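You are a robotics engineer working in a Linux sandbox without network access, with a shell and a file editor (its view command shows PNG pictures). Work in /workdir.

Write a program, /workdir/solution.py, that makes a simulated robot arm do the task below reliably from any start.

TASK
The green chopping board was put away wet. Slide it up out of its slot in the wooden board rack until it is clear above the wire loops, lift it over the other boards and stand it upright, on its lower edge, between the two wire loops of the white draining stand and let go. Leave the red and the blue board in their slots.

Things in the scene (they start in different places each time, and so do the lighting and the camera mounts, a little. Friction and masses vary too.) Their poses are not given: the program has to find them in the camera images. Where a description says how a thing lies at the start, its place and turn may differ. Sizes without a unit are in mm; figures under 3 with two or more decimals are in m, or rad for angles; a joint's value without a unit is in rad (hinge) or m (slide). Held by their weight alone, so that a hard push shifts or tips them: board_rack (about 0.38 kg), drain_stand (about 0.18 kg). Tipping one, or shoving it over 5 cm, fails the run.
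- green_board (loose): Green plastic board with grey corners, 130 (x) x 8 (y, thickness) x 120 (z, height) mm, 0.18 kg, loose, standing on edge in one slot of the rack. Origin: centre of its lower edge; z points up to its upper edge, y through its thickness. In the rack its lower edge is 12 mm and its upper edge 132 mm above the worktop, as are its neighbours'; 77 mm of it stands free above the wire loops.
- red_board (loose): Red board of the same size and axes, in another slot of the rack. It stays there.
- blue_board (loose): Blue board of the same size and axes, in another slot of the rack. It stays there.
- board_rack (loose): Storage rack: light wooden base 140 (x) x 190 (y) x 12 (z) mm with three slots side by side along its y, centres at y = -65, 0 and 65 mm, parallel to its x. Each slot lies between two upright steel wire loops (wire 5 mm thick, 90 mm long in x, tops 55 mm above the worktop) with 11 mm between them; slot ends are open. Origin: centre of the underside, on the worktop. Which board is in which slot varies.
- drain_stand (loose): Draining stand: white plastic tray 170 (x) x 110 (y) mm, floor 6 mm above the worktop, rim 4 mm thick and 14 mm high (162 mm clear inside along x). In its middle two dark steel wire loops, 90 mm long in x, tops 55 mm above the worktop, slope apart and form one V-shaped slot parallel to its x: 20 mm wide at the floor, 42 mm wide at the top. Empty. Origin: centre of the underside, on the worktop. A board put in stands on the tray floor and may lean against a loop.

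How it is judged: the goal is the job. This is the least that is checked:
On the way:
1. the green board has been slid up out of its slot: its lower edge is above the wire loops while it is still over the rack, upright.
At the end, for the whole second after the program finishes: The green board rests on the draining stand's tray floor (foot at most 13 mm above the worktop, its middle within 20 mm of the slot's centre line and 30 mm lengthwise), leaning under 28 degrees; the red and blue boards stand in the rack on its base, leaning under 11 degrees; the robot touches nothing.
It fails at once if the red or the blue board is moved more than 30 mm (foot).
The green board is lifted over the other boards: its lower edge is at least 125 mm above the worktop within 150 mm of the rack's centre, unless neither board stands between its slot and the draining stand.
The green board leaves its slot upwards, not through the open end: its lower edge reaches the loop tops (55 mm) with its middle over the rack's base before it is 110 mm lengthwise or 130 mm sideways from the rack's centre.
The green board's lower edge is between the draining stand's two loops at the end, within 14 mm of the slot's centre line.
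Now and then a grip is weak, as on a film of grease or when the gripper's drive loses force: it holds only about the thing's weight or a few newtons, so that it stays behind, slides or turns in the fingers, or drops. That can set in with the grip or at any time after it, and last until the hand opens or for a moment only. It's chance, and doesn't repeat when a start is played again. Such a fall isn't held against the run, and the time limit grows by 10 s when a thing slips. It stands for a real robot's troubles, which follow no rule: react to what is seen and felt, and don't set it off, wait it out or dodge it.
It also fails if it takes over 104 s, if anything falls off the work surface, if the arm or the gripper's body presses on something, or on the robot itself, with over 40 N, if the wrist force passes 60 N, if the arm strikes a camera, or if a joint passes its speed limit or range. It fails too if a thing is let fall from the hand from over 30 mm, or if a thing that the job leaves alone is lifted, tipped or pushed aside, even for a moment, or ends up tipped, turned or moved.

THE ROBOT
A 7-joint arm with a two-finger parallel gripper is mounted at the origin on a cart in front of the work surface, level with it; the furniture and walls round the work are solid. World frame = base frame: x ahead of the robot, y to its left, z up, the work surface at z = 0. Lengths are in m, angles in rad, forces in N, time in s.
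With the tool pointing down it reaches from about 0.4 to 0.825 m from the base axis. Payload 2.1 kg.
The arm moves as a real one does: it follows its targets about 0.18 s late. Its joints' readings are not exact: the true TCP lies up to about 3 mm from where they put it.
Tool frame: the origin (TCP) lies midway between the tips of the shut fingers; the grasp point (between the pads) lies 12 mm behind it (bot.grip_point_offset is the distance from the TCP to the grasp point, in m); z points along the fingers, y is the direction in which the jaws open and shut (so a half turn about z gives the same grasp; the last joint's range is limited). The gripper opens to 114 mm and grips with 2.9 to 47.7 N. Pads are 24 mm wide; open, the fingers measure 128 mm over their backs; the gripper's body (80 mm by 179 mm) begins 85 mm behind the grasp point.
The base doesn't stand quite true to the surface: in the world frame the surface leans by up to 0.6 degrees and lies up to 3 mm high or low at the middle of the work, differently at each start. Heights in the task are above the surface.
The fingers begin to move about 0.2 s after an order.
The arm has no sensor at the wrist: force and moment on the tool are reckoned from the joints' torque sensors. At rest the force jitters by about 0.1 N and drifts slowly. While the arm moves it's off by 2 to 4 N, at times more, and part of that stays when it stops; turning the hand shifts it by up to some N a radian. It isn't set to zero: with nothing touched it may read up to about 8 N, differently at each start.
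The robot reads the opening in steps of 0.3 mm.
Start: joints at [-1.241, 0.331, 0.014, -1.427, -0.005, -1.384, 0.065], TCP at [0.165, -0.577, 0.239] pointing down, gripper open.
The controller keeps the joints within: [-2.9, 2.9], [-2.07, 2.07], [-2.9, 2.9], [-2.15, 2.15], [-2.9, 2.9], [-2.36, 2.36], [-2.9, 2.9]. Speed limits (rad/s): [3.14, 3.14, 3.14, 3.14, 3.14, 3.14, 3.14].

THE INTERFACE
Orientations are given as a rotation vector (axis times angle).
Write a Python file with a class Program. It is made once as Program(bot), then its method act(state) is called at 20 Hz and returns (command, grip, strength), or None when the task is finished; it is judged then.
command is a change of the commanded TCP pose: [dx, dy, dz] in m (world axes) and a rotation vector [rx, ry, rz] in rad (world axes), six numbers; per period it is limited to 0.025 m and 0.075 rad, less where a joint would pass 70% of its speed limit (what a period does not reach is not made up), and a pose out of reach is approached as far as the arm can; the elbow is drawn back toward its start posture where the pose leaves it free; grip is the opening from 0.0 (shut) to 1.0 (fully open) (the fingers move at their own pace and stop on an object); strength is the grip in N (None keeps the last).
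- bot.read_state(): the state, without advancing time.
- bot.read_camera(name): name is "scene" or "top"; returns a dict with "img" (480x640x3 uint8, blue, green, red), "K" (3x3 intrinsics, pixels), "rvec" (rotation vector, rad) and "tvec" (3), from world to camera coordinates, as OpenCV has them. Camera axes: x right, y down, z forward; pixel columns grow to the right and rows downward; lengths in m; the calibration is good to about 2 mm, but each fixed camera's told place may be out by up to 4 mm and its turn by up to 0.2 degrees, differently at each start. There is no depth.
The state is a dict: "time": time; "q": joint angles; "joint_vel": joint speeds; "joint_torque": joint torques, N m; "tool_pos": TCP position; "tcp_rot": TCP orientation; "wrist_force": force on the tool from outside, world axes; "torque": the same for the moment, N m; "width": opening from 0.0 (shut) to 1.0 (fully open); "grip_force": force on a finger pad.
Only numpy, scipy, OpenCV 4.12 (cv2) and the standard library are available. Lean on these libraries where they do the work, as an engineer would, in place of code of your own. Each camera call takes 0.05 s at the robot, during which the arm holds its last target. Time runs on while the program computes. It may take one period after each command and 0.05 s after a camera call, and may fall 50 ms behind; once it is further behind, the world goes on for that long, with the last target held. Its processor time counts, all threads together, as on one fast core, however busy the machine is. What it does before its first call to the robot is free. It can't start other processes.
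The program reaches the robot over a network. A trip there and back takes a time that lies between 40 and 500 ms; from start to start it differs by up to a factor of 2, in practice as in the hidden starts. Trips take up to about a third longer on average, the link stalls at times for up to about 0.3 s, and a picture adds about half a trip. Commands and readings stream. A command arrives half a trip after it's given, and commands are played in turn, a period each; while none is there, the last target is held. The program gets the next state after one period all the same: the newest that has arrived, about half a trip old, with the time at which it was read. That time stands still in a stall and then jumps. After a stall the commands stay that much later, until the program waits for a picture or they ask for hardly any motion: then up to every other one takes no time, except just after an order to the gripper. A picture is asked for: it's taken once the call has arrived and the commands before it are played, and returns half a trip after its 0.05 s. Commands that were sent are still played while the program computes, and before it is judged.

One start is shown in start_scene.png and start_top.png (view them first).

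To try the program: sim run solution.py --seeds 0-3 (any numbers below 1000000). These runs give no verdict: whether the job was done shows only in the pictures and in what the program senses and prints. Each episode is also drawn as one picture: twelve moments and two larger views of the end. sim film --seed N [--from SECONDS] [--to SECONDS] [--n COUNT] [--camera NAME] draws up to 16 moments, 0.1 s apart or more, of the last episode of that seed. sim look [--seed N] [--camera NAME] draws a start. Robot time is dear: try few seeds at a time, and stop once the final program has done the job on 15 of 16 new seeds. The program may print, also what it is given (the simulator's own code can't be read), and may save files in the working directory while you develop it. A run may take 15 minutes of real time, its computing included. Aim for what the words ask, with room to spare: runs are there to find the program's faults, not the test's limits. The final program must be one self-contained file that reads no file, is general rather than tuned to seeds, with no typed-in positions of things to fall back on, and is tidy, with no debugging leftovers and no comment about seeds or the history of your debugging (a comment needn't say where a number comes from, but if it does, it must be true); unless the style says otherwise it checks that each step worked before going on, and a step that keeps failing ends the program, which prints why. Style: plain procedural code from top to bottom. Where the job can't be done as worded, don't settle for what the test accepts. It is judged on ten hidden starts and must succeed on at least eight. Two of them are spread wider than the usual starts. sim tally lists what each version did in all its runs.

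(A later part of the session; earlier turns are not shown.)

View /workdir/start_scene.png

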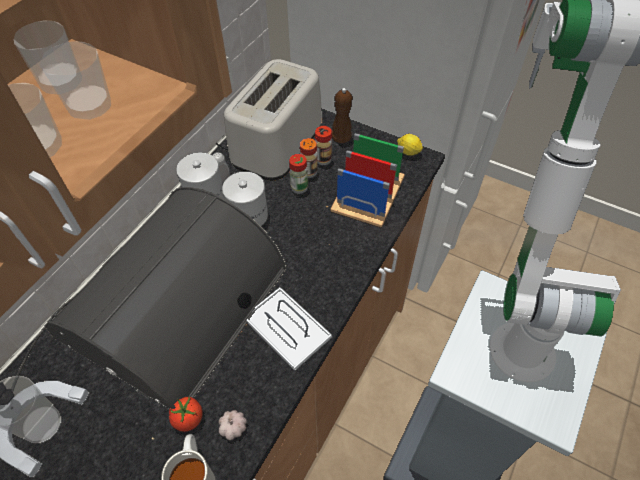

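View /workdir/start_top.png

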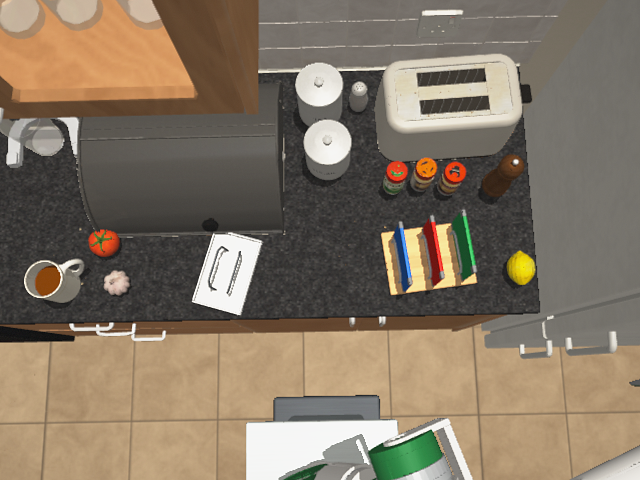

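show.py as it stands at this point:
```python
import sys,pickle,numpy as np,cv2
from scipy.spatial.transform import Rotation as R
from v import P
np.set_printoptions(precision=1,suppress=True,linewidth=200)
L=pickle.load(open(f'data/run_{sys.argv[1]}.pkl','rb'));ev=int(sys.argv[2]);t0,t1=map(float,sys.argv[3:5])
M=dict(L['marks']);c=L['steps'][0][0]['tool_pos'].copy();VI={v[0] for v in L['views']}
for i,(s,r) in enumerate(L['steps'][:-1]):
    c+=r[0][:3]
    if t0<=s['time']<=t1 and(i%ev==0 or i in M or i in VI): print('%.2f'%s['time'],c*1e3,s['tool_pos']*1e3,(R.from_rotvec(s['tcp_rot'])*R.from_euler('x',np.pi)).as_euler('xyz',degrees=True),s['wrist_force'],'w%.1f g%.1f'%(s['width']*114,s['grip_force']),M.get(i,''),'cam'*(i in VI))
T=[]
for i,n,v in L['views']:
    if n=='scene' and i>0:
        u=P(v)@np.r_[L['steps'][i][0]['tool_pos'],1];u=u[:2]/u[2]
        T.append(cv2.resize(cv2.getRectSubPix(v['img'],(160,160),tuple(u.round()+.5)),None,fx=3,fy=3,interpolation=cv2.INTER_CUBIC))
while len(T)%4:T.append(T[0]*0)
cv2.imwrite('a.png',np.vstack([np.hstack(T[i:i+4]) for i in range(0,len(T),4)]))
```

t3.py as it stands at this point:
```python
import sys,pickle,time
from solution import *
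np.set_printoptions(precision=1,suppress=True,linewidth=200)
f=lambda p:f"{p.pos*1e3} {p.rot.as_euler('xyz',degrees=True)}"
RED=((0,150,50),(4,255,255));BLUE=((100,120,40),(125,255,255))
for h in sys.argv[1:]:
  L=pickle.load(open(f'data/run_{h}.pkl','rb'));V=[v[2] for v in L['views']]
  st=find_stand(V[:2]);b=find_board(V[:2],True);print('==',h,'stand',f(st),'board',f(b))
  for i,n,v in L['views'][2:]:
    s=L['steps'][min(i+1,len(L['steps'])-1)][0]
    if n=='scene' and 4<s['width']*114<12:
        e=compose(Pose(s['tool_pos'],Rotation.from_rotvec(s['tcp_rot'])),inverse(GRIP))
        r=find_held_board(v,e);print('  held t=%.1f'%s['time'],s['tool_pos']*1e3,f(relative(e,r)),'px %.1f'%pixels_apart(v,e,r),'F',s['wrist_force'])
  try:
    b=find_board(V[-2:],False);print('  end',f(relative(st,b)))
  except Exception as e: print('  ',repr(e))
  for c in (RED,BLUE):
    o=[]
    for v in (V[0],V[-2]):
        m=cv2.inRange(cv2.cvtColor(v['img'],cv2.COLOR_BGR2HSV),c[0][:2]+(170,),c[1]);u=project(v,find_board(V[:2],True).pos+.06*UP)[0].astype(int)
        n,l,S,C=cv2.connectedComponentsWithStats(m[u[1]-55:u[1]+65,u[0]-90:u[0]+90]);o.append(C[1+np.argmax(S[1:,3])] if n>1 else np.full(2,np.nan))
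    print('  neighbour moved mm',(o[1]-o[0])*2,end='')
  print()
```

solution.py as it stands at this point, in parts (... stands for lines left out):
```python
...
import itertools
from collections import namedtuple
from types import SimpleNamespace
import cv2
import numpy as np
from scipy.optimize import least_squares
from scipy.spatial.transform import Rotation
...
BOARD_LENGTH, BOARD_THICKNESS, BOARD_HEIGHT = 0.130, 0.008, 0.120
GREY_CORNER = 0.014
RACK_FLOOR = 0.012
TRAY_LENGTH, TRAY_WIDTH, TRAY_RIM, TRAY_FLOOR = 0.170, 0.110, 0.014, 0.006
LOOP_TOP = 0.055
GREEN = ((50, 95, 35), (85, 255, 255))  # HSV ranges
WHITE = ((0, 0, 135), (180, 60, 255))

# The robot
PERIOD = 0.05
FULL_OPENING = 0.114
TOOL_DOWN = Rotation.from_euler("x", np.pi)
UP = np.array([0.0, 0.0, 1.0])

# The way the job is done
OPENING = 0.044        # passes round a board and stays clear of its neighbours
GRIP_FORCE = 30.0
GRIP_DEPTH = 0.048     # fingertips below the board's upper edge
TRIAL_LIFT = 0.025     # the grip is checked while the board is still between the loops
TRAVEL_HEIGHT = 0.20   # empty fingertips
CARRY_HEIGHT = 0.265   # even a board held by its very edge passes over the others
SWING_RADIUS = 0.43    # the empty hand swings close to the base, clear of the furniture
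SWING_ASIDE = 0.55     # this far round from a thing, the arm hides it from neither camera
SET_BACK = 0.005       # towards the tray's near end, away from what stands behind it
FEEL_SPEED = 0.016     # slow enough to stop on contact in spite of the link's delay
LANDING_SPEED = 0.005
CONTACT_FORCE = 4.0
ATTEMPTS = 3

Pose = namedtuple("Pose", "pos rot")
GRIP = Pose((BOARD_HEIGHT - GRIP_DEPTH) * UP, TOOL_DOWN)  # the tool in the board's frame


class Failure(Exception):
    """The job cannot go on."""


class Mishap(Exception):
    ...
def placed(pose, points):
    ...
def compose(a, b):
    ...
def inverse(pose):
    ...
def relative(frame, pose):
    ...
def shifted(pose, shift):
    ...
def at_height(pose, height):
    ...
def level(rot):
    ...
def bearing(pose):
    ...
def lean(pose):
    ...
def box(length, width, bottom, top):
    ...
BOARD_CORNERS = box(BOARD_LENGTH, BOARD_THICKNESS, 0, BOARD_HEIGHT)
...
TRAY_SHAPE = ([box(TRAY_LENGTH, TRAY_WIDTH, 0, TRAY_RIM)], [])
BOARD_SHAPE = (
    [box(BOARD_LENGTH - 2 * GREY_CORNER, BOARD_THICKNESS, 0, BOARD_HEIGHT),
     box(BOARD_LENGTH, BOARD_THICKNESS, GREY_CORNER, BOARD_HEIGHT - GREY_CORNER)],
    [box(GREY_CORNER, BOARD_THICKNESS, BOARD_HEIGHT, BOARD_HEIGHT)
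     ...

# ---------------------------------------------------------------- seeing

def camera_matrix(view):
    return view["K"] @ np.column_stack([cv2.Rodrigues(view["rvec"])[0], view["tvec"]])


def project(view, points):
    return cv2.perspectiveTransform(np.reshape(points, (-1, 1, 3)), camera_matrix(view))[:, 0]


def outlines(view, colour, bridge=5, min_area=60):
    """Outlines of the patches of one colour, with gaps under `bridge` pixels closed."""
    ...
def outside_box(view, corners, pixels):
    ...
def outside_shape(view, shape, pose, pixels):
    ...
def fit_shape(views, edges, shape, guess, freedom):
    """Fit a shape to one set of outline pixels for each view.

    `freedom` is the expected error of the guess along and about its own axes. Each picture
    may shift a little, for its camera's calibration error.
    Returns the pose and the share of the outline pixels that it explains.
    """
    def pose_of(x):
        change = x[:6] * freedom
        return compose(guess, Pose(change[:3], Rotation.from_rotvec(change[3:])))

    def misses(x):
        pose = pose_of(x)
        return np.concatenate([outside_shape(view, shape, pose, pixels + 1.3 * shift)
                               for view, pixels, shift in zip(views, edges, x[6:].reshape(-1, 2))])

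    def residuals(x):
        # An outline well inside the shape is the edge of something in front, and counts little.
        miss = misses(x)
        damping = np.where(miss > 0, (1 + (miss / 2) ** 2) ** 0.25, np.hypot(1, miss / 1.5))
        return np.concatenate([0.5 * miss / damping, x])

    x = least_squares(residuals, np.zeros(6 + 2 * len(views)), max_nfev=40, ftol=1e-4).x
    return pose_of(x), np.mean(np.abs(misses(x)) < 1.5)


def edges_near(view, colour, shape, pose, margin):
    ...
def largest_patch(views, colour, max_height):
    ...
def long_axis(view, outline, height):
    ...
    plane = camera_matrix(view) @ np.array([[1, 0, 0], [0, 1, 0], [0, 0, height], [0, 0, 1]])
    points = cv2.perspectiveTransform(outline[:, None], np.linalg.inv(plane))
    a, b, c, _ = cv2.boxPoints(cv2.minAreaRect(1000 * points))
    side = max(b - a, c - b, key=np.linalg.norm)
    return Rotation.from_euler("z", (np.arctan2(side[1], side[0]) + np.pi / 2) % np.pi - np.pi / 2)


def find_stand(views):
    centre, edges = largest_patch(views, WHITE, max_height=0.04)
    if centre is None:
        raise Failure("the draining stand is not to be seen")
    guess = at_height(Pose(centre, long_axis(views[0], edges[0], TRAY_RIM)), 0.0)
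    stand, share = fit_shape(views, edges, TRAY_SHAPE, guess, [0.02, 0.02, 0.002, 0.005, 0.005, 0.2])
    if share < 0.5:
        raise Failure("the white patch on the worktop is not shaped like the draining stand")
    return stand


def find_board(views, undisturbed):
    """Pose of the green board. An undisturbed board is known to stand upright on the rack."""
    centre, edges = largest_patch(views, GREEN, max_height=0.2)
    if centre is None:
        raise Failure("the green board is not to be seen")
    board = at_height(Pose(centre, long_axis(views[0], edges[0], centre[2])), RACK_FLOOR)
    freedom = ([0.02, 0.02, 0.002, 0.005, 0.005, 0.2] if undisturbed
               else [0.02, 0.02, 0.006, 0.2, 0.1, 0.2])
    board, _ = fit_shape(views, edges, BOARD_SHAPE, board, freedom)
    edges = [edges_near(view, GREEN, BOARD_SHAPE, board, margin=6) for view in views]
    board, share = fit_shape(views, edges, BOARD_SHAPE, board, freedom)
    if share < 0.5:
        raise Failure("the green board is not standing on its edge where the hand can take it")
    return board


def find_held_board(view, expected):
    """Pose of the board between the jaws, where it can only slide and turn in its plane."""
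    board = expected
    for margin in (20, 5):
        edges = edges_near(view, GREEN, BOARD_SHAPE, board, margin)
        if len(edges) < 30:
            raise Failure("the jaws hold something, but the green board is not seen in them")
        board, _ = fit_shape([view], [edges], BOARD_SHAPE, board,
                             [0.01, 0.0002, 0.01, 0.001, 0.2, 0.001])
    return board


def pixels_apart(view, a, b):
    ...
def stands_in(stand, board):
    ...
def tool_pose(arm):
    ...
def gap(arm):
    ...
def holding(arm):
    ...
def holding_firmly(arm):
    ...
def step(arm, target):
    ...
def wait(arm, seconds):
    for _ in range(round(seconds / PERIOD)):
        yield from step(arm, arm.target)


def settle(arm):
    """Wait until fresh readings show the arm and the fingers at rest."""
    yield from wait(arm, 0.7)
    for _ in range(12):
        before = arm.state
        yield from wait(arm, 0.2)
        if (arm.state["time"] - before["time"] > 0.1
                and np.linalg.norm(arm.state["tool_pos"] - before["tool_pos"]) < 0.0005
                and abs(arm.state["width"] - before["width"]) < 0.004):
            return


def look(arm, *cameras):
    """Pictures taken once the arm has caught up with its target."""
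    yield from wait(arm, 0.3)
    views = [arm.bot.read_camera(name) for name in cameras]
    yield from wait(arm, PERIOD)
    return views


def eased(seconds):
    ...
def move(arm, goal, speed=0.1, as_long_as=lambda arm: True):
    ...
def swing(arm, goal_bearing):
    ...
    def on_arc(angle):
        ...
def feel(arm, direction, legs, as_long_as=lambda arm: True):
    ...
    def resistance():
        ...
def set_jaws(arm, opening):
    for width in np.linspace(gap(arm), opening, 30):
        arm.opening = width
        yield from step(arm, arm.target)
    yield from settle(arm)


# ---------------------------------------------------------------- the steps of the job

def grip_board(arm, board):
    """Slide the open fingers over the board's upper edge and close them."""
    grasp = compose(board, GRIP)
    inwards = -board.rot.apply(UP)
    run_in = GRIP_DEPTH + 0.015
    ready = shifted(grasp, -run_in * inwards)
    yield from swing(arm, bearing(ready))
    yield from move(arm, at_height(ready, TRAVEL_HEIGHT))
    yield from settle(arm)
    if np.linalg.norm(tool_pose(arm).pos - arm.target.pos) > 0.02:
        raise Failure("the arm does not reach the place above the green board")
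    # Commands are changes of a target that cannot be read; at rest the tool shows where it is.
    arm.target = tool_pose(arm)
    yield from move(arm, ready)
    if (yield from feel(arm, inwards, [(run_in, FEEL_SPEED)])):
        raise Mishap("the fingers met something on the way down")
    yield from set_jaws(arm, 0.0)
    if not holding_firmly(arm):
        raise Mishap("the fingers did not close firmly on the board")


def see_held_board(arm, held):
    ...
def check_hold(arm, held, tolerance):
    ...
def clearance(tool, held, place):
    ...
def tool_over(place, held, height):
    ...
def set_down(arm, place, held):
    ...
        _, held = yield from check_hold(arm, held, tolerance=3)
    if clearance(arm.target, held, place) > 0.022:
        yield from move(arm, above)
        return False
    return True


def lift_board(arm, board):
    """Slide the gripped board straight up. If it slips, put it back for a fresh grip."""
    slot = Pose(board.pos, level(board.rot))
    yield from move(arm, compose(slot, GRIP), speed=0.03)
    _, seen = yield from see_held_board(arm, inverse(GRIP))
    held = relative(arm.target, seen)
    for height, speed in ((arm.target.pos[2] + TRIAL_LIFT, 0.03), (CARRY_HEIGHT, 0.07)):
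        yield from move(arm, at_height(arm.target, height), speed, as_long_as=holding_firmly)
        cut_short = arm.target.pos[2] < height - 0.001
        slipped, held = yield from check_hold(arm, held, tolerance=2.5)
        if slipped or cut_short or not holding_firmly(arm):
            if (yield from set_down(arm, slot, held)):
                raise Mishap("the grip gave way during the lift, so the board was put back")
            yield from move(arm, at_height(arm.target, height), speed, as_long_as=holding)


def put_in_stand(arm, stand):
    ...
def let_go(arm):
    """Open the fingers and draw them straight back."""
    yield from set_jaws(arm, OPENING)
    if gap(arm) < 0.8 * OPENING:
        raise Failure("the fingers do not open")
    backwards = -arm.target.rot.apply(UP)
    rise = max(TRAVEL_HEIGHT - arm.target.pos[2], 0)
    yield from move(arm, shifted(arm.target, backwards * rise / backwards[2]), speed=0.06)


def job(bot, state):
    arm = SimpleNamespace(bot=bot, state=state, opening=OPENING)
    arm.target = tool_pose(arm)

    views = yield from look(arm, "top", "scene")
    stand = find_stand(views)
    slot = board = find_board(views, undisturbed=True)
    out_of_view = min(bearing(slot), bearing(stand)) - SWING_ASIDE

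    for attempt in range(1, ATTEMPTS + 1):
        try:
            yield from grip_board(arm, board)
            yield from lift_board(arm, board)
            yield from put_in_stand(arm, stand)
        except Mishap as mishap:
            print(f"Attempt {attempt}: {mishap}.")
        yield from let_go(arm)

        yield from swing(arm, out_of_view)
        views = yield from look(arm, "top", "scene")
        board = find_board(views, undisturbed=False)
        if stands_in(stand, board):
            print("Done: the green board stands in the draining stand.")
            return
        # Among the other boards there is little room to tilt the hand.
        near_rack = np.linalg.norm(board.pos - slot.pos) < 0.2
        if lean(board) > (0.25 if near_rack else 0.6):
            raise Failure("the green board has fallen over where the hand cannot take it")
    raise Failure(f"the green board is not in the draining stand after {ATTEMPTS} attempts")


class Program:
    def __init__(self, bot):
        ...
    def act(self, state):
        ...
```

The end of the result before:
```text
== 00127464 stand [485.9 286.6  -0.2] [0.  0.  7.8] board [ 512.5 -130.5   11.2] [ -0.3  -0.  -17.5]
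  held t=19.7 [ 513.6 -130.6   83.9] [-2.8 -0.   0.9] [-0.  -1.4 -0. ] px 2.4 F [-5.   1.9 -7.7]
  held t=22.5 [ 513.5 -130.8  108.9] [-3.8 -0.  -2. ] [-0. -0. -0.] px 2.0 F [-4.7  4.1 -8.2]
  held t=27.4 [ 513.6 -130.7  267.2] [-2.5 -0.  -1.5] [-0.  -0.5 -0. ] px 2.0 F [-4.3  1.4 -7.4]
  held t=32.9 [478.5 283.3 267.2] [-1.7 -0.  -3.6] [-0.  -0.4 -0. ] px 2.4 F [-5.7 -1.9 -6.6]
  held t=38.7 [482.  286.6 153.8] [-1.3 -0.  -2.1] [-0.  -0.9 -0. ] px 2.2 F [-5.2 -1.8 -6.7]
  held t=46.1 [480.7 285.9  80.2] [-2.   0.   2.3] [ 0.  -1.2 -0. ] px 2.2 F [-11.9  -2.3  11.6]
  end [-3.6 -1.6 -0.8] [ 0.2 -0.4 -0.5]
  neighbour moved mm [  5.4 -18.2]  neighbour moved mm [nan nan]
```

```bash
cd /workdir; sed -i 's/tolerance=2.5/tolerance=3.5/' solution.py; cat solution.py logger.py > logged.py; sim run logged.py --seeds 1-4 | tee out.txt; python3 t3.py $(awk '$1=="log"{print $2}' out.txt)
```

```text
seed 1: ran (47.81 s, 0.11 s of it while the program computed)
  peaks (forces smoothed over 0.04 s; joint_speed as a share of its limit): {'wrist_N': 16.36, 'joint_speed': 0.25}
  printed:
    Done: the green board stands in the draining stand.
    log 00973136
seed 2: ran (51.19 s, 0.16 s of it while the program computed)
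  peaks (forces smoothed over 0.04 s; joint_speed as a share of its limit): {'wrist_N': 19.23, 'joint_speed': 0.24}
  printed:
    Done: the green board stands in the draining stand.
    log 00264700
seed 3: ran (50.74 s, 0.2 s of it while the program computed)
  peaks (forces smoothed over 0.04 s; joint_speed as a share of its limit): {'wrist_N': 18.58, 'joint_speed': 0.24}
  printed:
    Done: the green board stands in the draining stand.
    log 00398111
seed 4: ran (51.34 s, 0.17 s of it while the program computed)
  peaks (forces smoothed over 0.04 s; joint_speed as a share of its limit): {'wrist_N': 20.62, 'joint_speed': 0.24}
  printed:
    Done: the green board stands in the draining stand.
    log 00595663
seed 1 drawn, picture: /workdir/pics/film_13_1.png
seed 2 drawn, picture: /workdir/pics/film_13_2.png
seed 3 drawn, picture: /workdir/pics/film_13_3.png
seed 4 drawn, picture: /workdir/pics/film_13_4.png
4 run
== 00973136 stand [471.  154.4  -0.3] [ 0.1  0.1 -3. ] board [ 524.7 -250.3   11.1] [-0.2 -0.1 14.7]
  held t=16.4 [ 524.9 -249.7   83.1] [ 4.4 -0.  -5.7] [-0.  -0.7  0. ] px 2.3 F [-0.9 -0.3 -3.6]
  held t=18.2 [ 524.3 -250.3  108. ] [ 2.9 -0.  -6.3] [-0.   0.7  0. ] px 2.6 F [ 1.   3.3 -3.1]
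  held t=21.5 [ 524.6 -250.4  264.9] [ 3.6 -0.  -6.6] [-0.   0.2 -0. ] px 3.0 F [ 2.   2.3 -4. ]
  held t=25.8 [465.8 154.4 187.4] [ 5.7 -0.  -5. ] [-0.  -0.4 -0. ] px 2.4 F [ 3.3  2.5 -3.2]
  end [-8.4  2.4  4.8] [0.2 1.2 0. ]
  neighbour moved mm [-6.5  0.6]  neighbour moved mm [-6.5  0.8]
== 00264700 stand [482.4 261.6  -0.7] [ -0.    0.  -15.2] board [ 484.4 -255.9    9.6] [ -0.3  -0.1 -14.7]
  held t=16.6 [ 484.2 -255.6   81.5] [  2.9   0.  -10.9] [-0.  -0.1 -0. ] px 3.0 F [-0.5 -1.5 -6.9]
  held t=18.7 [ 485.2 -254.1  106.5] [  4.2  -0.  -10.7] [-0.  -1.4 -0. ] px 3.5 F [-0.2  1.3 -6.6]
  held t=22.2 [ 484.3 -255.8  264.9] [  5.7  -0.  -14. ] [-0.  -0.1 -0. ] px 4.8 F [ 0.3 -1.1 -7.7]
  held t=27.4 [477.1 262.7 186.7] [  7.6   0.  -14.1] [-0.  -1.6 -0. ] px 3.0 F [-0.8 -0.4 -6.7]
  end [-0.1  2.5 -3.3] [ 0.9 -0.9 -0.1]
  neighbour moved mm [-3.1 -1.6]  neighbour moved mm [-3.2 -1.4]
== 00398111 stand [468.5 219.8  -0.2] [ -0.   -0.1 -11.6] board [ 526.5 -217.9   11.1] [-0.3 -0.1  1.8]
  held t=16.8 [ 526.7 -217.3   83. ] [ 5.7 -0.  -1.6] [-0.  -2.3 -0. ] px 2.2 F [-1.2  0.1 -2.4]
  held t=18.9 [ 526.4 -217.6  108. ] [ 4.  -0.  -2.3] [-0. -1. -0.] px 1.6 F [ 1.1  1.  -3.9]
  held t=22.5 [ 526.5 -217.7  264.9] [ 5.4 -0.  -3.3] [-0.  -1.9 -0. ] px 2.5 F [ 0.   0.4 -2.7]
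  held t=27.4 [463.2 220.7 187.3] [ 6.  -0.  -2.2] [-0.  -2.1 -0. ] px 2.6 F [ 0.4 -0.8 -2.4]
  end [ 0.3 -3.  -2.2] [ 0.3 -1.5 -0.7]
  neighbour moved mm [0.  0.4]  neighbour moved mm [0.1 0.1]
== 00595663 stand [477.8 255.8  -0.6] [  0.    0.1 -11.3] board [ 552.9 -120.1   12.4] [ -0.5  -0.  -15.5]
  held t=17.7 [ 552.9 -119.2   83.9] [ 2.  -0.   2.2] [-0.  -0.7 -0. ] px 1.3 F [-1.5 -0.7 -2.2]
  held t=19.9 [ 553.  -119.8  109.4] [ 2.2 -0.  -0.5] [-0.  -0.5 -0. ] px 0.8 F [-1.2 -0.1 -3.8]
  held t=23.6 [ 553.  -119.6  265. ] [ 2.2 -0.  -0.7] [-0.  -0.1 -0. ] px 0.8 F [-1.3 -2.6 -2.7]
  held t=28.2 [472.7 257.1 187.2] [ 2.2 -0.  -0.4] [-0. -1. -0.] px 1.1 F [-1.8 -2.6 -2.8]
  end [-6.4 -0.9  3.3] [-0.1 -0.6 -1. ]
  neighbour moved mm [ 0.6 -0.2]  neighbour moved mm [0.4 0.4]
```

```bash
cd /workdir; python3 show.py 00973136 1 13.2 16.6; echo; python3 show.py 00264700 1 13.6 16.0; echo;  python3 show.py 00595663 2 14.4 17.0
```

View /workdir/pics/film_13_1.png

```text
13.27 [ 525.8 -251.2   82.8] [ 524.4 -250.2   84. ] [-0.1 -0.  14.7] [ 1.8  3.5 -0.5] w44.1 g0.0  
13.32 [ 525.8 -251.2   82.8] [ 524.4 -250.2   83.5] [-0.1 -0.  14.7] [ 1.8  3.9 -0.2] w44.1 g0.0  
13.35 [ 525.8 -251.2   82.8] [ 524.4 -250.2   83.3] [-0.1 -0.  14.7] [ 2.1  3.4 -0. ] w44.1 g0.0  
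13.36 [ 525.8 -251.2   82.8] [ 524.4 -250.2   83.3] [-0.1 -0.  14.7] [ 2.2  3.1 -0.1] w44.1 g0.0  
13.41 [ 525.8 -251.2   82.8] [ 524.4 -250.2   83.1] [-0.1 -0.  14.7] [ 1.9  2.9 -0. ] w44.1 g0.0  
13.46 [ 525.8 -251.2   82.8] [ 524.5 -250.2   83.1] [-0.1 -0.1 14.7] [2.3 3.5 0.3] w43.3 g0.0  
13.55 [ 525.8 -251.2   82.8] [ 524.5 -250.2   83. ] [-0.1 -0.1 14.7] [2.5 3.6 0.1] w40.8 g0.0  
13.60 [ 525.8 -251.2   82.8] [ 524.4 -250.2   83. ] [-0.1 -0.1 14.7] [2.4 3.3 0.1] w39.2 g0.0  
13.64 [ 525.8 -251.2   82.8] [ 524.4 -250.2   82.9] [-0.1 -0.  14.7] [ 2.3  3.3 -0.1] w37.8 g0.0  
13.68 [ 525.8 -251.2   82.8] [ 524.4 -250.2   82.9] [-0.1 -0.  14.7] [ 2.3  3.5 -0. ] w36.7 g0.0  
13.73 [ 525.8 -251.2   82.8] [ 524.4 -250.2   82.9] [-0.1 -0.  14.7] [ 2.2  3.7 -0.2] w35.1 g0.0  
13.78 [ 525.8 -251.2   82.8] [ 524.3 -250.2   82.8] [-0.1 -0.  14.7] [ 2.4  3.6 -0.7] w33.7 g0.0  
13.83 [ 525.8 -251.2   82.8] [ 524.3 -250.2   82.8] [-0.1 -0.  14.7] [ 2.6  3.7 -0.7] w32.1 g0.0  
13.88 [ 525.8 -251.2   82.8] [ 524.3 -250.2   82.8] [-0.1 -0.  14.7] [ 2.3  3.8 -0.9] w30.5 g0.0  
13.94 [ 525.8 -251.2   82.8] [ 524.2 -250.1   82.8] [-0.1 -0.  14.7] [ 2.2  3.8 -1.2] w28.8 g0.0  
13.99 [ 525.8 -251.2   82.8] [ 524.2 -250.1   82.7] [-0.1 -0.  14.7] [ 2.4  3.8 -1. ] w27.2 g0.0  
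14.04 [ 525.8 -251.2   82.8] [ 524.2 -250.1   82.7] [-0.1 -0.  14.7] [ 2.2  3.8 -0.8] w25.8 g0.0  
14.10 [ 525.8 -251.2   82.8] [ 524.2 -250.1   82.7] [-0.1 -0.  14.7] [ 2.   4.  -0.9] w23.9 g0.0  
14.15 [ 525.8 -251.2   82.8] [ 524.1 -250.1   82.7] [-0.1 -0.  14.7] [ 2.2  3.9 -0.9] w22.6 g0.0  
14.20 [ 525.8 -251.2   82.8] [ 524.1 -250.1   82.7] [-0.1 -0.  14.7] [ 2.4  4.1 -0.8] w21.0 g0.0  
14.26 [ 525.8 -251.2   82.8] [ 524.1 -250.1   82.6] [-0.1 -0.  14.7] [ 2.2  4.  -0.8] w19.3 g0.0  
14.31 [ 525.8 -251.2   82.8] [ 524.2 -250.2   82.6] [-0.1 -0.  14.7] [ 1.4  3.9 -1.1] w17.7 g0.1  
14.36 [ 525.8 -251.2   82.8] [ 524.1 -250.2   82.6] [-0.1 -0.  14.7] [ 1.   3.7 -1.3] w16.3 g0.0  
14.40 [ 525.8 -251.2   82.8] [ 524.1 -250.2   82.6] [-0.1 -0.  14.7] [ 0.7  3.6 -1.3] w15.0 g0.0  
14.45 [ 525.8 -251.2   82.8] [ 524.2 -250.3   82.6] [-0.2 -0.  14.7] [ 0.6  3.1 -2.1] w13.3 g0.3  
14.50 [ 525.8 -251.2   82.8] [ 524.1 -250.7   82.6] [-0.2 -0.  14.7] [ 1.   3.  -1.8] w12.0 g0.4  
14.54 [ 525.8 -251.2   82.8] [ 524.1 -250.8   82.7] [-0.2 -0.  14.7] [ 1.3  3.9 -1.6] w10.6 g3.1  
14.59 [ 525.8 -251.2   82.8] [ 524.  -252.3   82.7] [-0.4  0.1 14.9] [ 3.7  3.1 -3.7] w9.0 g2.3  
14.64 [ 525.8 -251.2   82.8] [ 523.4 -253.4   82.6] [-0.5  0.2 14.9] [ 2.2  1.2 -2.1] w7.9 g29.9  
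14.70 [ 525.8 -251.2   82.8] [ 523.2 -253.1   82.6] [-0.4  0.1 14.8] [ 1.8  1.7 -1.7] w7.9 g29.8  
14.75 [ 525.8 -251.2   82.8] [ 523.2 -253.1   82.6] [-0.4  0.1 14.8] [ 2.1  1.1 -2.2] w7.9 g29.8  
14.82 [ 525.8 -251.2   82.8] [ 523.  -252.9   82.6] [-0.3  0.1 14.7] [ 2.2  1.2 -2.2] w7.9 g29.8  
14.87 [ 525.8 -251.2   82.8] [ 522.9 -252.7   82.6] [-0.3  0.1 14.7] [ 1.8  2.  -2.6] w7.9 g29.8  
14.92 [ 525.8 -251.2   82.8] [ 522.8 -252.6   82.6] [-0.3  0.1 14.6] [ 1.3  2.5 -2.2] w7.9 g29.8  
14.93 [ 525.8 -251.2   82.8] [ 522.8 -252.5   82.6] [-0.3  0.1 14.6] [ 1.2  2.3 -2.4] w7.9 g29.8  
14.97 [ 525.8 -251.2   82.8] [ 522.8 -252.4   82.6] [-0.3  0.1 14.6] [ 1.5  1.6 -2.4] w7.9 g29.8  
15.02 [ 525.8 -251.2   82.8] [ 522.7 -252.2   82.6] [-0.2  0.1 14.6] [ 1.8  0.5 -2.9] w7.9 g29.8  
15.07 [ 525.8 -251.2   82.8] [ 522.6 -252.1   82.6] [-0.2  0.1 14.6] [ 1.3  0.7 -3.3] w7.9 g29.8  
15.12 [ 525.8 -251.2   82.8] [ 522.6 -252.    82.6] [-0.2  0.1 14.5] [ 1.1  0.2 -2.7] w7.9 g29.8  
15.18 [ 525.8 -251.2   82.8] [ 522.6 -252.    82.6] [-0.2  0.1 14.5] [ 1.3  0.2 -3.1] w7.9 g29.8  
15.27 [ 525.8 -251.2   82.8] [ 522.8 -252.    82.6] [-0.2  0.1 14.5] [ 1.1  0.7 -4. ] w7.9 g29.8  
15.32 [ 525.8 -251.3   82.9] [ 522.9 -252.    82.7] [-0.2  0.1 14.5] [ 1.4  0.5 -4.3] w7.9 g29.8  
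15.36 [ 525.9 -251.4   83. ] [ 523.  -251.9   82.8] [-0.2  0.  14.5] [ 1.7  0.1 -3.8] w7.9 g29.8  
15.41 [ 525.9 -251.4   83. ] [ 523.2 -251.9   82.8] [-0.2  0.  14.5] [ 1.4  0.3 -3.9] w7.9 g29.8  
15.46 [ 525.9 -251.4   83. ] [ 523.4 -251.8   82.9] [-0.2  0.  14.6] [ 1.8 -0.8 -3.5] w7.9 g29.8  
15.52 [ 525.9 -251.4   83. ] [ 523.6 -251.5   83. ] [-0.2  0.  14.6] [ 1.3 -0.6 -4.1] w7.9 g29.8  
15.53 [ 525.9 -251.4   83. ] [ 523.7 -251.3   83. ] [-0.2 -0.  14.6] [ 1.4  0.  -4.1] w7.9 g29.8  
15.62 [ 525.9 -251.4   83. ] [ 524.  -250.7   83. ] [-0.1 -0.  14.6] [ 0.5 -0.5 -4.6] w7.9 g29.8  
15.67 [ 525.9 -251.4   83. ] [ 524.1 -250.6   83. ] [-0.1 -0.  14.6] [ 0.6 -0.4 -4.2] w7.9 g29.8  
15.72 [ 525.9 -251.4   83. ] [ 524.2 -250.5   83. ] [-0.1 -0.  14.6] [ 0.5 -0.2 -4.4] w7.9 g29.8  cam
16.45 [ 525.9 -251.4   83.2] [ 524.9 -249.7   83.1] [ 0.  -0.  14.8] [-0.9 -0.3 -3.6] w7.9 g29.8  
16.50 [ 525.9 -251.4   83.8] [ 524.9 -249.8   83.1] [ 0.  -0.  14.8] [-1.  -0.3 -3.7] w7.9 g29.8  
16.54 [ 525.9 -251.4   84.8] [ 524.9 -249.8   83.1] [ 0.  -0.  14.8] [-1.1 -0.3 -3.6] w7.9 g29.8  
16.59 [ 525.9 -251.4   86.2] [ 524.9 -249.7   83.1] [ 0.  -0.  14.8] [-1.  -0.3 -3.7] w7.9 g29.8  

13.63 [ 487.8 -252.7   76.7] [ 484.4 -255.4   82.7] [ -0.3  -0.1 -14.7] [ 1.2  1.1 -5.1] w44.1 g0.0  
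13.68 [ 487.8 -252.7   76.7] [ 484.3 -255.4   82.1] [ -0.3  -0.  -14.7] [ 1.8  1.3 -5.5] w44.1 g0.0  
13.73 [ 487.8 -252.7   76.7] [ 484.3 -255.4   81.8] [ -0.3  -0.  -14.7] [ 0.9  0.7 -6. ] w44.1 g0.0  
13.78 [ 487.8 -252.7   76.7] [ 484.3 -255.4   81.6] [ -0.3  -0.1 -14.7] [ 1.6  0.7 -6.3] w44.1 g0.0  
13.83 [ 487.8 -252.7   76.7] [ 484.4 -255.4   81.5] [ -0.3  -0.1 -14.7] [ 1.7  0.4 -6.2] w43.3 g0.0  
13.88 [ 487.8 -252.7   76.7] [ 484.4 -255.4   81.4] [ -0.3  -0.1 -14.7] [ 1.8  0.4 -6.1] w42.2 g0.0  
13.93 [ 487.8 -252.7   76.7] [ 484.4 -255.4   81.4] [ -0.3  -0.1 -14.7] [ 1.9  0.4 -6.3] w40.8 g0.0  
13.93 [ 487.8 -252.7   76.7] [ 484.4 -255.4   81.4] [ -0.3  -0.1 -14.7] [ 1.9  0.4 -6.3] w40.8 g0.0  
13.94 [ 487.8 -252.7   76.7] [ 484.4 -255.4   81.4] [ -0.3  -0.1 -14.7] [ 1.8  0.3 -6.3] w40.5 g0.0  
13.99 [ 487.8 -252.7   76.7] [ 484.3 -255.4   81.4] [ -0.3  -0.1 -14.7] [ 1.6  0.6 -6.4] w38.9 g0.0  
14.04 [ 487.8 -252.7   76.7] [ 484.3 -255.4   81.3] [ -0.3  -0.1 -14.7] [ 1.5  0.6 -6.5] w37.5 g0.0  
14.09 [ 487.8 -252.7   76.7] [ 484.3 -255.4   81.3] [ -0.3  -0.  -14.7] [ 1.6  0.4 -6.3] w35.9 g0.0  
14.15 [ 487.8 -252.7   76.7] [ 484.3 -255.4   81.3] [ -0.3  -0.  -14.7] [ 1.8  0.6 -6.2] w34.3 g0.0  
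14.20 [ 487.8 -252.7   76.7] [ 484.2 -255.4   81.3] [ -0.3  -0.  -14.7] [ 1.9  0.5 -6.2] w32.7 g0.0  
14.25 [ 487.8 -252.7   76.7] [ 484.2 -255.3   81.2] [ -0.3  -0.  -14.7] [ 2.   0.5 -6.3] w31.3 g0.0  
14.30 [ 487.8 -252.7   76.7] [ 484.2 -255.3   81.2] [ -0.3  -0.  -14.7] [ 1.8  0.9 -6.2] w29.7 g0.0  
14.45 [ 487.8 -252.7   76.7] [ 484.1 -255.3   81.1] [ -0.3  -0.  -14.7] [ 1.7  0.8 -6.2] w25.3 g0.0  
14.50 [ 487.8 -252.7   76.7] [ 484.1 -255.3   81.1] [ -0.3  -0.  -14.7] [ 1.8  0.6 -6.2] w23.7 g0.0  
14.55 [ 487.8 -252.7   76.7] [ 484.  -255.3   81.1] [ -0.3  -0.  -14.7] [ 1.7  0.8 -6.2] w22.0 g0.0  
14.58 [ 487.8 -252.7   76.7] [ 484.  -255.3   81.1] [ -0.3  -0.  -14.7] [ 1.7  1.1 -6. ] w21.0 g0.0  
14.63 [ 487.8 -252.7   76.7] [ 484.  -255.3   81.1] [ -0.3  -0.  -14.7] [ 2.   1.  -5.9] w19.6 g0.0  
14.68 [ 487.8 -252.7   76.7] [ 484.  -255.2   81.1] [ -0.3  -0.  -14.7] [ 2.   0.9 -6.1] w18.0 g0.0  
14.73 [ 487.8 -252.7   76.7] [ 484.  -255.3   81. ] [ -0.3  -0.  -14.7] [ 1.9  0.8 -6.2] w16.3 g0.0  
14.81 [ 487.8 -252.7   76.7] [ 483.9 -255.3   81. ] [ -0.3  -0.  -14.7] [ 1.   1.3 -6.1] w14.1 g0.2  
14.86 [ 487.8 -252.7   76.7] [ 483.9 -255.3   81. ] [ -0.3  -0.  -14.7] [ 0.9  1.  -5.8] w12.8 g0.2  
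14.91 [ 487.8 -252.7   76.7] [ 483.8 -255.2   81. ] [ -0.3  -0.  -14.7] [ 1.1  1.  -5.9] w11.2 g0.1  
14.96 [ 487.8 -252.7   76.7] [ 483.7 -255.6   81. ] [ -0.4  -0.  -14.4] [ 0.9  0.5 -5.3] w9.8 g0.4  
15.00 [ 487.8 -252.7   76.7] [ 483.5 -256.5   81. ] [ -0.4  -0.  -14.5] [-0.6  0.3 -5.9] w8.4 g1.4  
15.05 [ 487.8 -252.7   76.7] [ 483.  -257.2   81. ] [ -0.4  -0.  -14.6] [-0.1  1.7 -4.7] w7.9 g29.8  
15.10 [ 487.8 -252.7   76.7] [ 482.7 -257.3   81. ] [ -0.4   0.  -14.9] [-1.9  1.2 -5.5] w7.9 g29.9  
15.15 [ 487.8 -252.7   76.7] [ 482.8 -257.2   81. ] [ -0.4   0.  -14.7] [-2.1  0.1 -4.8] w7.9 g29.9  
15.19 [ 487.8 -252.7   76.7] [ 482.8 -257.1   81. ] [ -0.4   0.  -14.7] [-2.4 -0.2 -5.1] w7.9 g29.9  
15.21 [ 487.8 -252.7   76.7] [ 482.8 -257.1   81. ] [ -0.4   0.  -14.7] [-2.3 -0.  -5.2] w7.9 g29.9  
15.26 [ 487.8 -253.    76.8] [ 482.8 -257.1   81. ] [ -0.5   0.  -14.6] [-1.6 -0.2 -5.7] w7.9 g29.9  
15.31 [ 487.8 -253.2   76.9] [ 482.8 -257.1   81. ] [ -0.5   0.  -14.6] [-1.4  0.3 -6. ] w7.9 g29.9  
15.36 [ 487.8 -253.2   76.9] [ 482.9 -257.    81. ] [ -0.5   0.  -14.6] [-1.5  0.4 -5.4] w7.9 g29.9  
15.43 [ 487.8 -253.2   76.9] [ 482.9 -257.    81. ] [ -0.6   0.1 -14.5] [-0.8  0.2 -4.8] w7.9 g29.9  
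15.47 [ 487.8 -253.2   76.9] [ 482.9 -256.9   81. ] [ -0.6   0.1 -14.5] [-1.3 -0.1 -4.2] w7.9 g29.8  
15.53 [ 487.8 -253.2   76.9] [ 482.9 -256.9   81. ] [ -0.5   0.1 -14.6] [-1.5 -0.1 -4.8] w7.9 g29.8  
15.57 [ 487.8 -253.2   76.9] [ 482.9 -256.9   81. ] [ -0.5   0.  -14.6] [-1.9 -0.1 -5. ] w7.9 g29.8  
15.62 [ 487.8 -253.2   76.9] [ 482.9 -257.    81. ] [ -0.5   0.  -14.6] [-1.5 -0.1 -5.4] w7.9 g29.8  
15.65 [ 487.8 -253.2   76.9] [ 482.9 -257.    81. ] [ -0.5   0.  -14.6] [-1.7 -0.1 -5.7] w7.9 g29.8  cam

14.42 [ 555.6 -118.4   83.9] [ 553.2 -118.9   91.1] [ -0.5  -0.  -15.5] [-0.7 -0.9 -1.5] w44.1 g0.0  
14.50 [ 555.6 -118.4   83.9] [ 553.2 -118.9   89.8] [ -0.5  -0.  -15.5] [-1.1 -0.4 -0.4] w44.1 g0.0  
14.60 [ 555.6 -118.4   83.9] [ 553.2 -118.9   88.2] [ -0.5  -0.  -15.5] [-0.6 -2.6  0.1] w44.1 g0.0  
14.72 [ 555.6 -118.4   83.9] [ 553.2 -119.    86.2] [ -0.5  -0.  -15.5] [-1.  -1.9 -0.7] w44.1 g0.0  
14.82 [ 555.6 -118.4   83.9] [ 553.1 -119.    84.9] [ -0.5   0.  -15.5] [-1.1 -2.4  0.1] w44.1 g0.0  
14.89 [ 555.6 -118.4   83.9] [ 553.2 -119.    84.6] [ -0.5   0.  -15.5] [-1.3 -2.1 -0.5] w44.1 g0.0  
14.99 [ 555.6 -118.4   83.9] [ 553.2 -119.    84.4] [ -0.5  -0.  -15.5] [-1.  -2.6 -0.5] w42.7 g0.0  
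15.18 [ 555.6 -118.4   83.9] [ 553.1 -119.    84.2] [ -0.5  -0.  -15.5] [-0.9 -3.2 -0.6] w37.5 g0.0  
15.27 [ 555.6 -118.4   83.9] [ 553.1 -119.    84.2] [ -0.5   0.  -15.5] [-0.8 -3.1 -1.1] w34.6 g0.0  
15.32 [ 555.6 -118.4   83.9] [ 553.1 -119.    84.2] [ -0.5   0.  -15.5] [-0.8 -3.2 -1. ] w32.9 g0.0  
15.43 [ 555.6 -118.4   83.9] [ 553.  -119.    84.1] [ -0.5   0.  -15.5] [-1.1 -2.9 -0.4] w29.9 g0.0  
15.57 [ 555.6 -118.4   83.9] [ 552.9 -119.    84.1] [ -0.5   0.  -15.5] [-0.8 -3.  -0.5] w25.3 g0.0  
15.68 [ 555.6 -118.4   83.9] [ 552.9 -119.    84. ] [ -0.5   0.  -15.5] [-0.9 -3.  -0.2] w22.3 g0.0  
15.78 [ 555.6 -118.4   83.9] [ 552.8 -118.9   84. ] [ -0.5   0.  -15.5] [-1.  -2.8 -0. ] w19.3 g0.0  
15.88 [ 555.6 -118.4   83.9] [ 552.8 -118.9   83.9] [ -0.5   0.  -15.5] [-1.1 -3.1  0.3] w16.3 g0.0  
15.97 [ 555.6 -118.4   83.9] [ 552.7 -118.9   83.9] [ -0.5   0.  -15.5] [-1.2 -2.7 -0.1] w13.3 g0.0  
16.07 [ 555.6 -118.4   83.9] [ 552.7 -118.9   83.9] [ -0.5   0.  -15.5] [-1.2 -2.8 -0. ] w10.3 g0.0  
16.18 [ 555.6 -118.4   83.9] [ 552.8 -118.5   83.9] [ -0.5   0.  -15.3] [-3.3 -2.5 -1.1] w7.9 g30.0  
16.28 [ 555.6 -118.4   83.9] [ 552.8 -118.5   83.9] [ -0.5   0.  -15.4] [-3.4 -3.  -1.7] w7.9 g30.0  
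16.36 [ 555.5 -118.7   84. ] [ 552.8 -118.5   83.9] [ -0.5   0.  -15.4] [-3.5 -3.2 -1.5] w7.9 g30.0  
16.46 [ 555.4 -119.    84.2] [ 552.8 -118.5   83.8] [ -0.5   0.  -15.4] [-3.3 -3.2 -1.3] w7.9 g30.0  
16.54 [ 555.4 -119.    84.2] [ 552.8 -118.5   83.9] [ -0.5   0.  -15.4] [-3.  -3.  -1.2] w7.9 g30.0  
16.64 [ 555.4 -119.    84.2] [ 552.8 -118.5   83.9] [ -0.5   0.  -15.4] [-3.1 -2.9 -1.6] w7.9 g30.0  
16.74 [ 555.4 -119.    84.2] [ 552.8 -118.5   83.8] [ -0.5   0.  -15.4] [-3.3 -2.7 -1.6] w7.9 g30.0  cam
```

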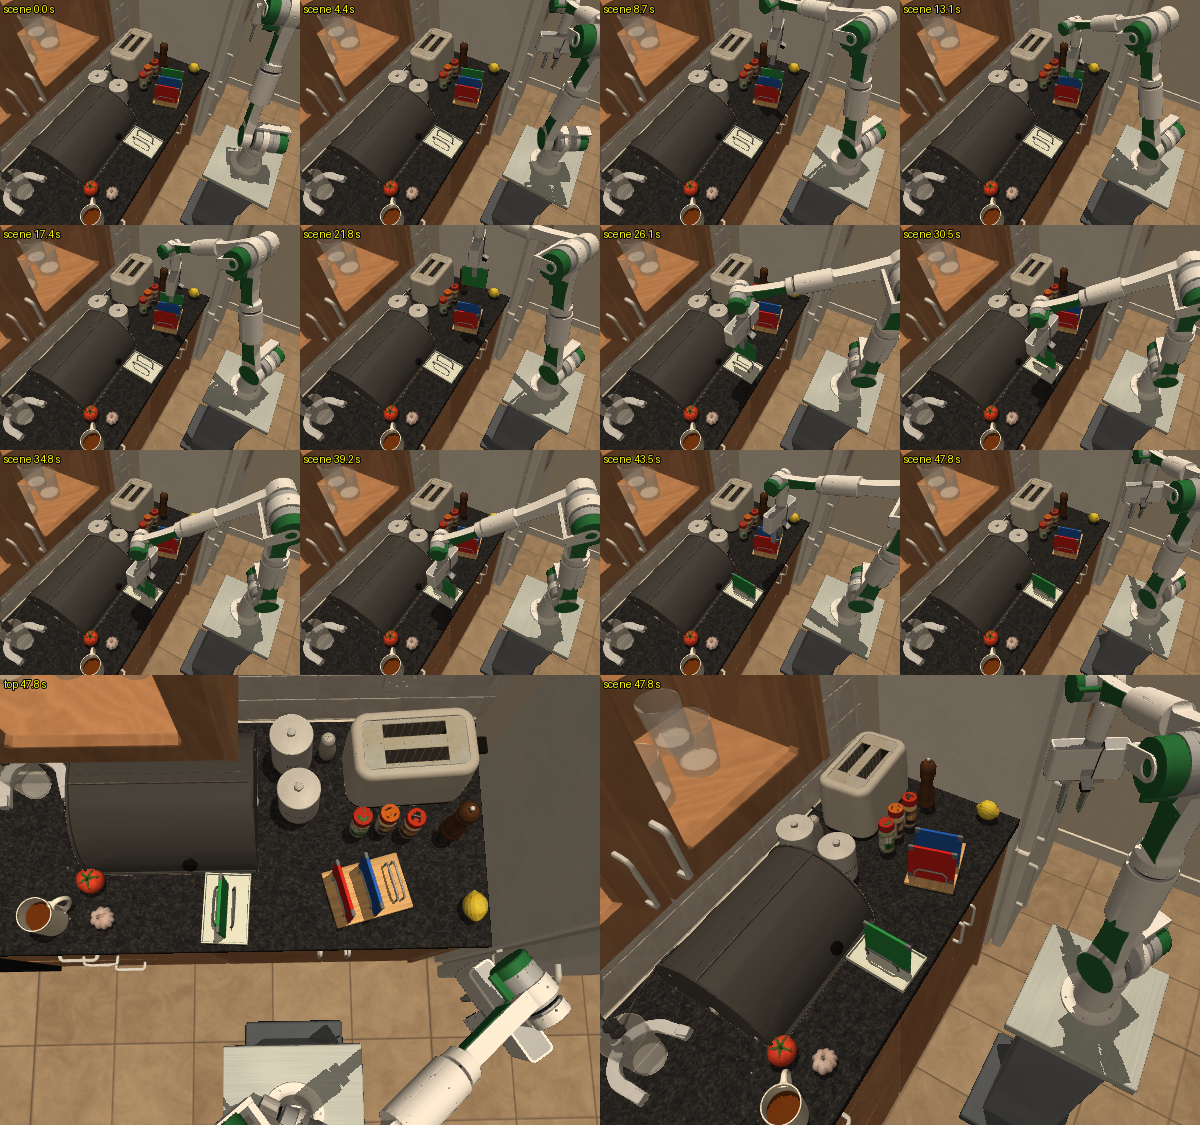

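```bash
cd /workdir; python3 - <<'E'
s=open('solution.py').read()
def rep(a,b):
    global s
    assert s.count(a)==1,(s.count(a),a); s=s.replace(a,b)
rep('''Pose = namedtuple("Pose", "pos rot")
''','''Pose = namedtuple("Pose", "pos rot")
Fit = namedtuple("Fit", "pose share shifts")
''')
rep('''PERIOD = 0.05
''','''PERIOD = 0.05
CALIBRATION_ERROR = 1.3  # pixels, typical
''')
rep("Returns the pose and the share of the outline pixels that it explains.","Returns the pose, the share of the outline pixels that it explains, and those shifts.")
rep('''    def misses(x):
        pose = pose_of(x)
        return np.concatenate([outside_shape(view, shape, pose, pixels + 1.3 * shift)
                               for view, pixels, shift in zip(views, edges, x[6:].reshape(-1, 2))])
''','''    def shifts_of(x):
        return CALIBRATION_ERROR * x[6:].reshape(-1, 2)

    def misses(x):
        pose = pose_of(x)
        return np.concatenate([outside_shape(view, shape, pose, pixels + shift)
                               for view, pixels, shift in zip(views, edges, shifts_of(x))])
''')
rep("return pose_of(x), np.mean(np.abs(misses(x)) < 1.5)","return Fit(pose_of(x), np.mean(np.abs(misses(x)) < 1.5), shifts_of(x))")
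rep('''def find_stand(views):
''','''def find_stand(views):
    """Pose of the stand, and the picture shifts that make the cameras agree about it."""
''')
rep('''    stand, share = fit_shape(views, edges, TRAY_SHAPE, guess, [0.02, 0.02, 0.002, 0.005, 0.005, 0.2])
    if share < 0.5:''','''    fit = fit_shape(views, edges, TRAY_SHAPE, guess, [0.02, 0.02, 0.002, 0.005, 0.005, 0.2])
    if fit.share < 0.5:''')
rep("    return stand\n","    return fit.pose, fit.shifts\n")
rep("board, _ = fit_shape(views, edges, BOARD_SHAPE, board, freedom)","board = fit_shape(views, edges, BOARD_SHAPE, board, freedom).pose")
rep('''    board, share = fit_shape(views, edges, BOARD_SHAPE, board, freedom)
    if share < 0.5:''','''    fit = fit_shape(views, edges, BOARD_SHAPE, board, freedom)
    if fit.share < 0.5:''')
rep('''can take it")
    return board
''','''can take it")
    return fit.pose
''')
rep('''        board, _ = fit_shape([view], [edges], BOARD_SHAPE, board,
                             [0.01, 0.0002, 0.01, 0.001, 0.2, 0.001])''','''        freedom = [0.01, 0.0002, 0.01, 0.001, 0.2, 0.001]
        board = fit_shape([view], [edges], BOARD_SHAPE, board, freedom).pose''')
rep('''    views = [arm.bot.read_camera(name) for name in cameras]
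''','''    views = [trimmed(arm.bot.read_camera(name), arm.trim[name]) for name in cameras]
''')
rep('''def project(view, points):''','''def trimmed(view, shift):
    """The view with its calibration corrected by a shift in pixels."""
    intrinsics = np.array(view["K"])
    intrinsics[:2, 2] -= shift
    return {**view, "K": intrinsics}


def project(view, points):''')
rep("opening=OPENING)","opening=OPENING, trim={\"top\": 0, \"scene\": 0})")
rep("    stand = find_stand(views)","    stand, (arm.trim[\"top\"], arm.trim[\"scene\"]) = find_stand(views)")
rep('''        yield from step(arm, arm.target)
    yield from settle(arm)
''','''        yield from step(arm, arm.target)


def close_jaws(arm):
    """Close the fingers and give way sideways to the board, so as not to drag its holder."""
    across = arm.target.rot.apply([0, 1, 0])
    yield from set_jaws(arm, 0.0)
    for _ in range(30):
        if holding_firmly(arm):
            break
        yield from wait(arm, PERIOD)
    pull = across @ (tool_pose(arm).pos - arm.target.pos)
    yield from step(arm, shifted(arm.target, pull * across))
    yield from settle(arm)
''')
rep('''    yield from set_jaws(arm, 0.0)
    if not''','''    yield from close_jaws(arm)
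    if not''')
rep('''    yield from set_jaws(arm, OPENING)
''','''    yield from set_jaws(arm, OPENING)
    yield from settle(arm)
''')
rep('''def lift_board(arm, board):''','''def lift_board(arm):''')
rep('''    slot = Pose(board.pos, level(board.rot))
''','''    board = compose(arm.target, inverse(GRIP))
    slot = Pose(board.pos, level(board.rot))
''')
rep("lift_board(arm, board)\n","lift_board(arm)\n")
open('solution.py','w').write(s)
t=open('t3.py').read()
t=t.replace("st=find_stand(V[:2]);","st,sh=find_stand(V[:2]);").replace("r=find_held_board(v,e)","v=trimmed(v,sh[1]);r=find_held_board(v,e)").replace("find_board(V[-2:],False)","find_board(list(map(trimmed,V[-2:],sh)),False)")
open('t3.py','w').write(t)
E
python3 t3.py 00127464 $(awk '$1=="log"{print $2}' out.txt)
```

```text
== 00127464 stand [485.9 286.6  -0.2] [0.  0.  7.8] board [ 512.5 -130.5   11.2] [ -0.3  -0.  -17.5]
  held t=19.7 [ 513.6 -130.6   83.9] [ 2.6 -0.  -2.1] [-0.  -1.7 -0. ] px 1.5 F [-5.   1.9 -7.7]
  held t=22.5 [ 513.5 -130.8  108.9] [ 0.9 -0.  -5.2] [-0.   0.2 -0. ] px 1.4 F [-4.7  4.1 -8.2]
  held t=27.4 [ 513.6 -130.7  267.2] [ 2.  -0.  -3.4] [-0.  -0.5 -0. ] px 1.3 F [-4.3  1.4 -7.4]
  held t=32.9 [478.5 283.3 267.2] [ 1.6 -0.  -4.2] [-0.  -0.4 -0. ] px 1.4 F [-5.7 -1.9 -6.6]
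  held t=38.7 [482.  286.6 153.8] [ 2.5 -0.  -3.3] [-0.  -1.2 -0. ] px 1.3 F [-5.2 -1.8 -6.7]
  held t=46.1 [480.7 285.9  80.2] [2.1 0.  0.2] [-0.  -1.6 -0. ] px 1.3 F [-11.9  -2.3  11.6]
  end [-2.8 -1.8 -1.7] [ 0.2 -0.7 -0.4]
  neighbour moved mm [  5.4 -18.2]  neighbour moved mm [nan nan]
== 00973136 stand [471.  154.4  -0.3] [ 0.1  0.1 -3. ] board [ 524.7 -250.3   11.1] [-0.2 -0.1 14.7]
  held t=16.4 [ 524.9 -249.7   83.1] [ 2.7 -0.  -7.7] [-0.  -0.6 -0. ] px 2.6 F [-0.9 -0.3 -3.6]
  held t=18.2 [ 524.3 -250.3  108. ] [ 1.3  0.  -8.2] [-0.   0.7  0. ] px 2.8 F [ 1.   3.3 -3.1]
  held t=21.5 [ 524.6 -250.4  264.9] [ 2.1 -0.  -8.2] [-0.   0.2 -0. ] px 3.2 F [ 2.   2.3 -4. ]
  held t=25.8 [465.8 154.4 187.4] [ 4.2 -0.  -6.5] [-0.  -0.3 -0. ] px 2.1 F [ 3.3  2.5 -3.2]
  end [-7.3  1.   1.3] [ 0.1  1.4 -0.2]
  neighbour moved mm [-6.5  0.6]  neighbour moved mm [-6.5  0.8]
== 00264700 stand [482.4 261.6  -0.7] [ -0.    0.  -15.2] board [ 484.4 -255.9    9.6] [ -0.3  -0.1 -14.7]
  held t=16.6 [ 484.2 -255.6   81.5] [ 5.5  0.  -8.9] [-0.  -0.2 -0. ] px 2.5 F [-0.5 -1.5 -6.9]
  held t=18.7 [ 485.2 -254.1  106.5] [ 6.6 -0.  -8.9] [-0.  -1.2 -0. ] px 2.8 F [-0.2  1.3 -6.6]
  held t=22.2 [ 484.3 -255.8  264.9] [  8.1  -0.  -12.1] [-0.  -0.2 -0. ] px 4.5 F [ 0.3 -1.1 -7.7]
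  held t=27.4 [477.1 262.7 186.7] [ 10.    0.  -13.7] [-0.  -1.6 -0. ] px 2.9 F [-0.8 -0.4 -6.7]
  end [-0.4  2.6 -0.2] [ 0.9 -1.  -0.2]
  neighbour moved mm [-3.1 -1.6]  neighbour moved mm [-3.2 -1.4]
== 00398111 stand [468.5 219.8  -0.2] [ -0.   -0.1 -11.6] board [ 526.5 -217.9   11.1] [-0.3 -0.1  1.8]
  held t=16.8 [ 526.7 -217.3   83. ] [ 3.4 -0.  -1. ] [-0.  -2.2 -0. ] px 1.4 F [-1.2  0.1 -2.4]
  held t=18.9 [ 526.4 -217.6  108. ] [ 1.5 -0.  -1.7] [-0.  -0.8 -0. ] px 0.8 F [ 1.1  1.  -3.9]
  held t=22.5 [ 526.5 -217.7  264.9] [ 3.3 -0.  -2.9] [-0.  -1.8 -0. ] px 1.9 F [ 0.   0.4 -2.7]
  held t=27.4 [463.2 220.7 187.3] [ 3.9 -0.  -0.4] [-0.  -2.1 -0. ] px 2.1 F [ 0.4 -0.8 -2.4]
  end [ 0.1 -3.  -1.2] [ 0.3 -1.6 -0.8]
  neighbour moved mm [0.  0.4]  neighbour moved mm [0.1 0.1]
== 00595663 stand [477.8 255.8  -0.6] [  0.    0.1 -11.3] board [ 552.9 -120.1   12.4] [ -0.5  -0.  -15.5]
  held t=17.7 [ 552.9 -119.2   83.9] [ 0.7 -0.  -0.2] [-0.  -0.5 -0. ] px 0.4 F [-1.5 -0.7 -2.2]
  held t=19.9 [ 553.  -119.8  109.4] [ 0.9 -0.  -2.6] [-0.  -0.4 -0. ] px 0.9 F [-1.2 -0.1 -3.8]
  held t=23.6 [ 553.  -119.6  265. ] [ 0.9 -0.  -2.6] [-0.  -0.1 -0. ] px 0.8 F [-1.3 -2.6 -2.7]
  held t=28.2 [472.7 257.1 187.2] [ 1.2 -0.  -2.8] [-0.  -0.9 -0. ] px 1.3 F [-1.8 -2.6 -2.8]
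  end [-4.8 -2.  -1.3] [-0.3 -0.6 -0.8]
  neighbour moved mm [ 0.6 -0.2]  neighbour moved mm [0.4 0.4]
```

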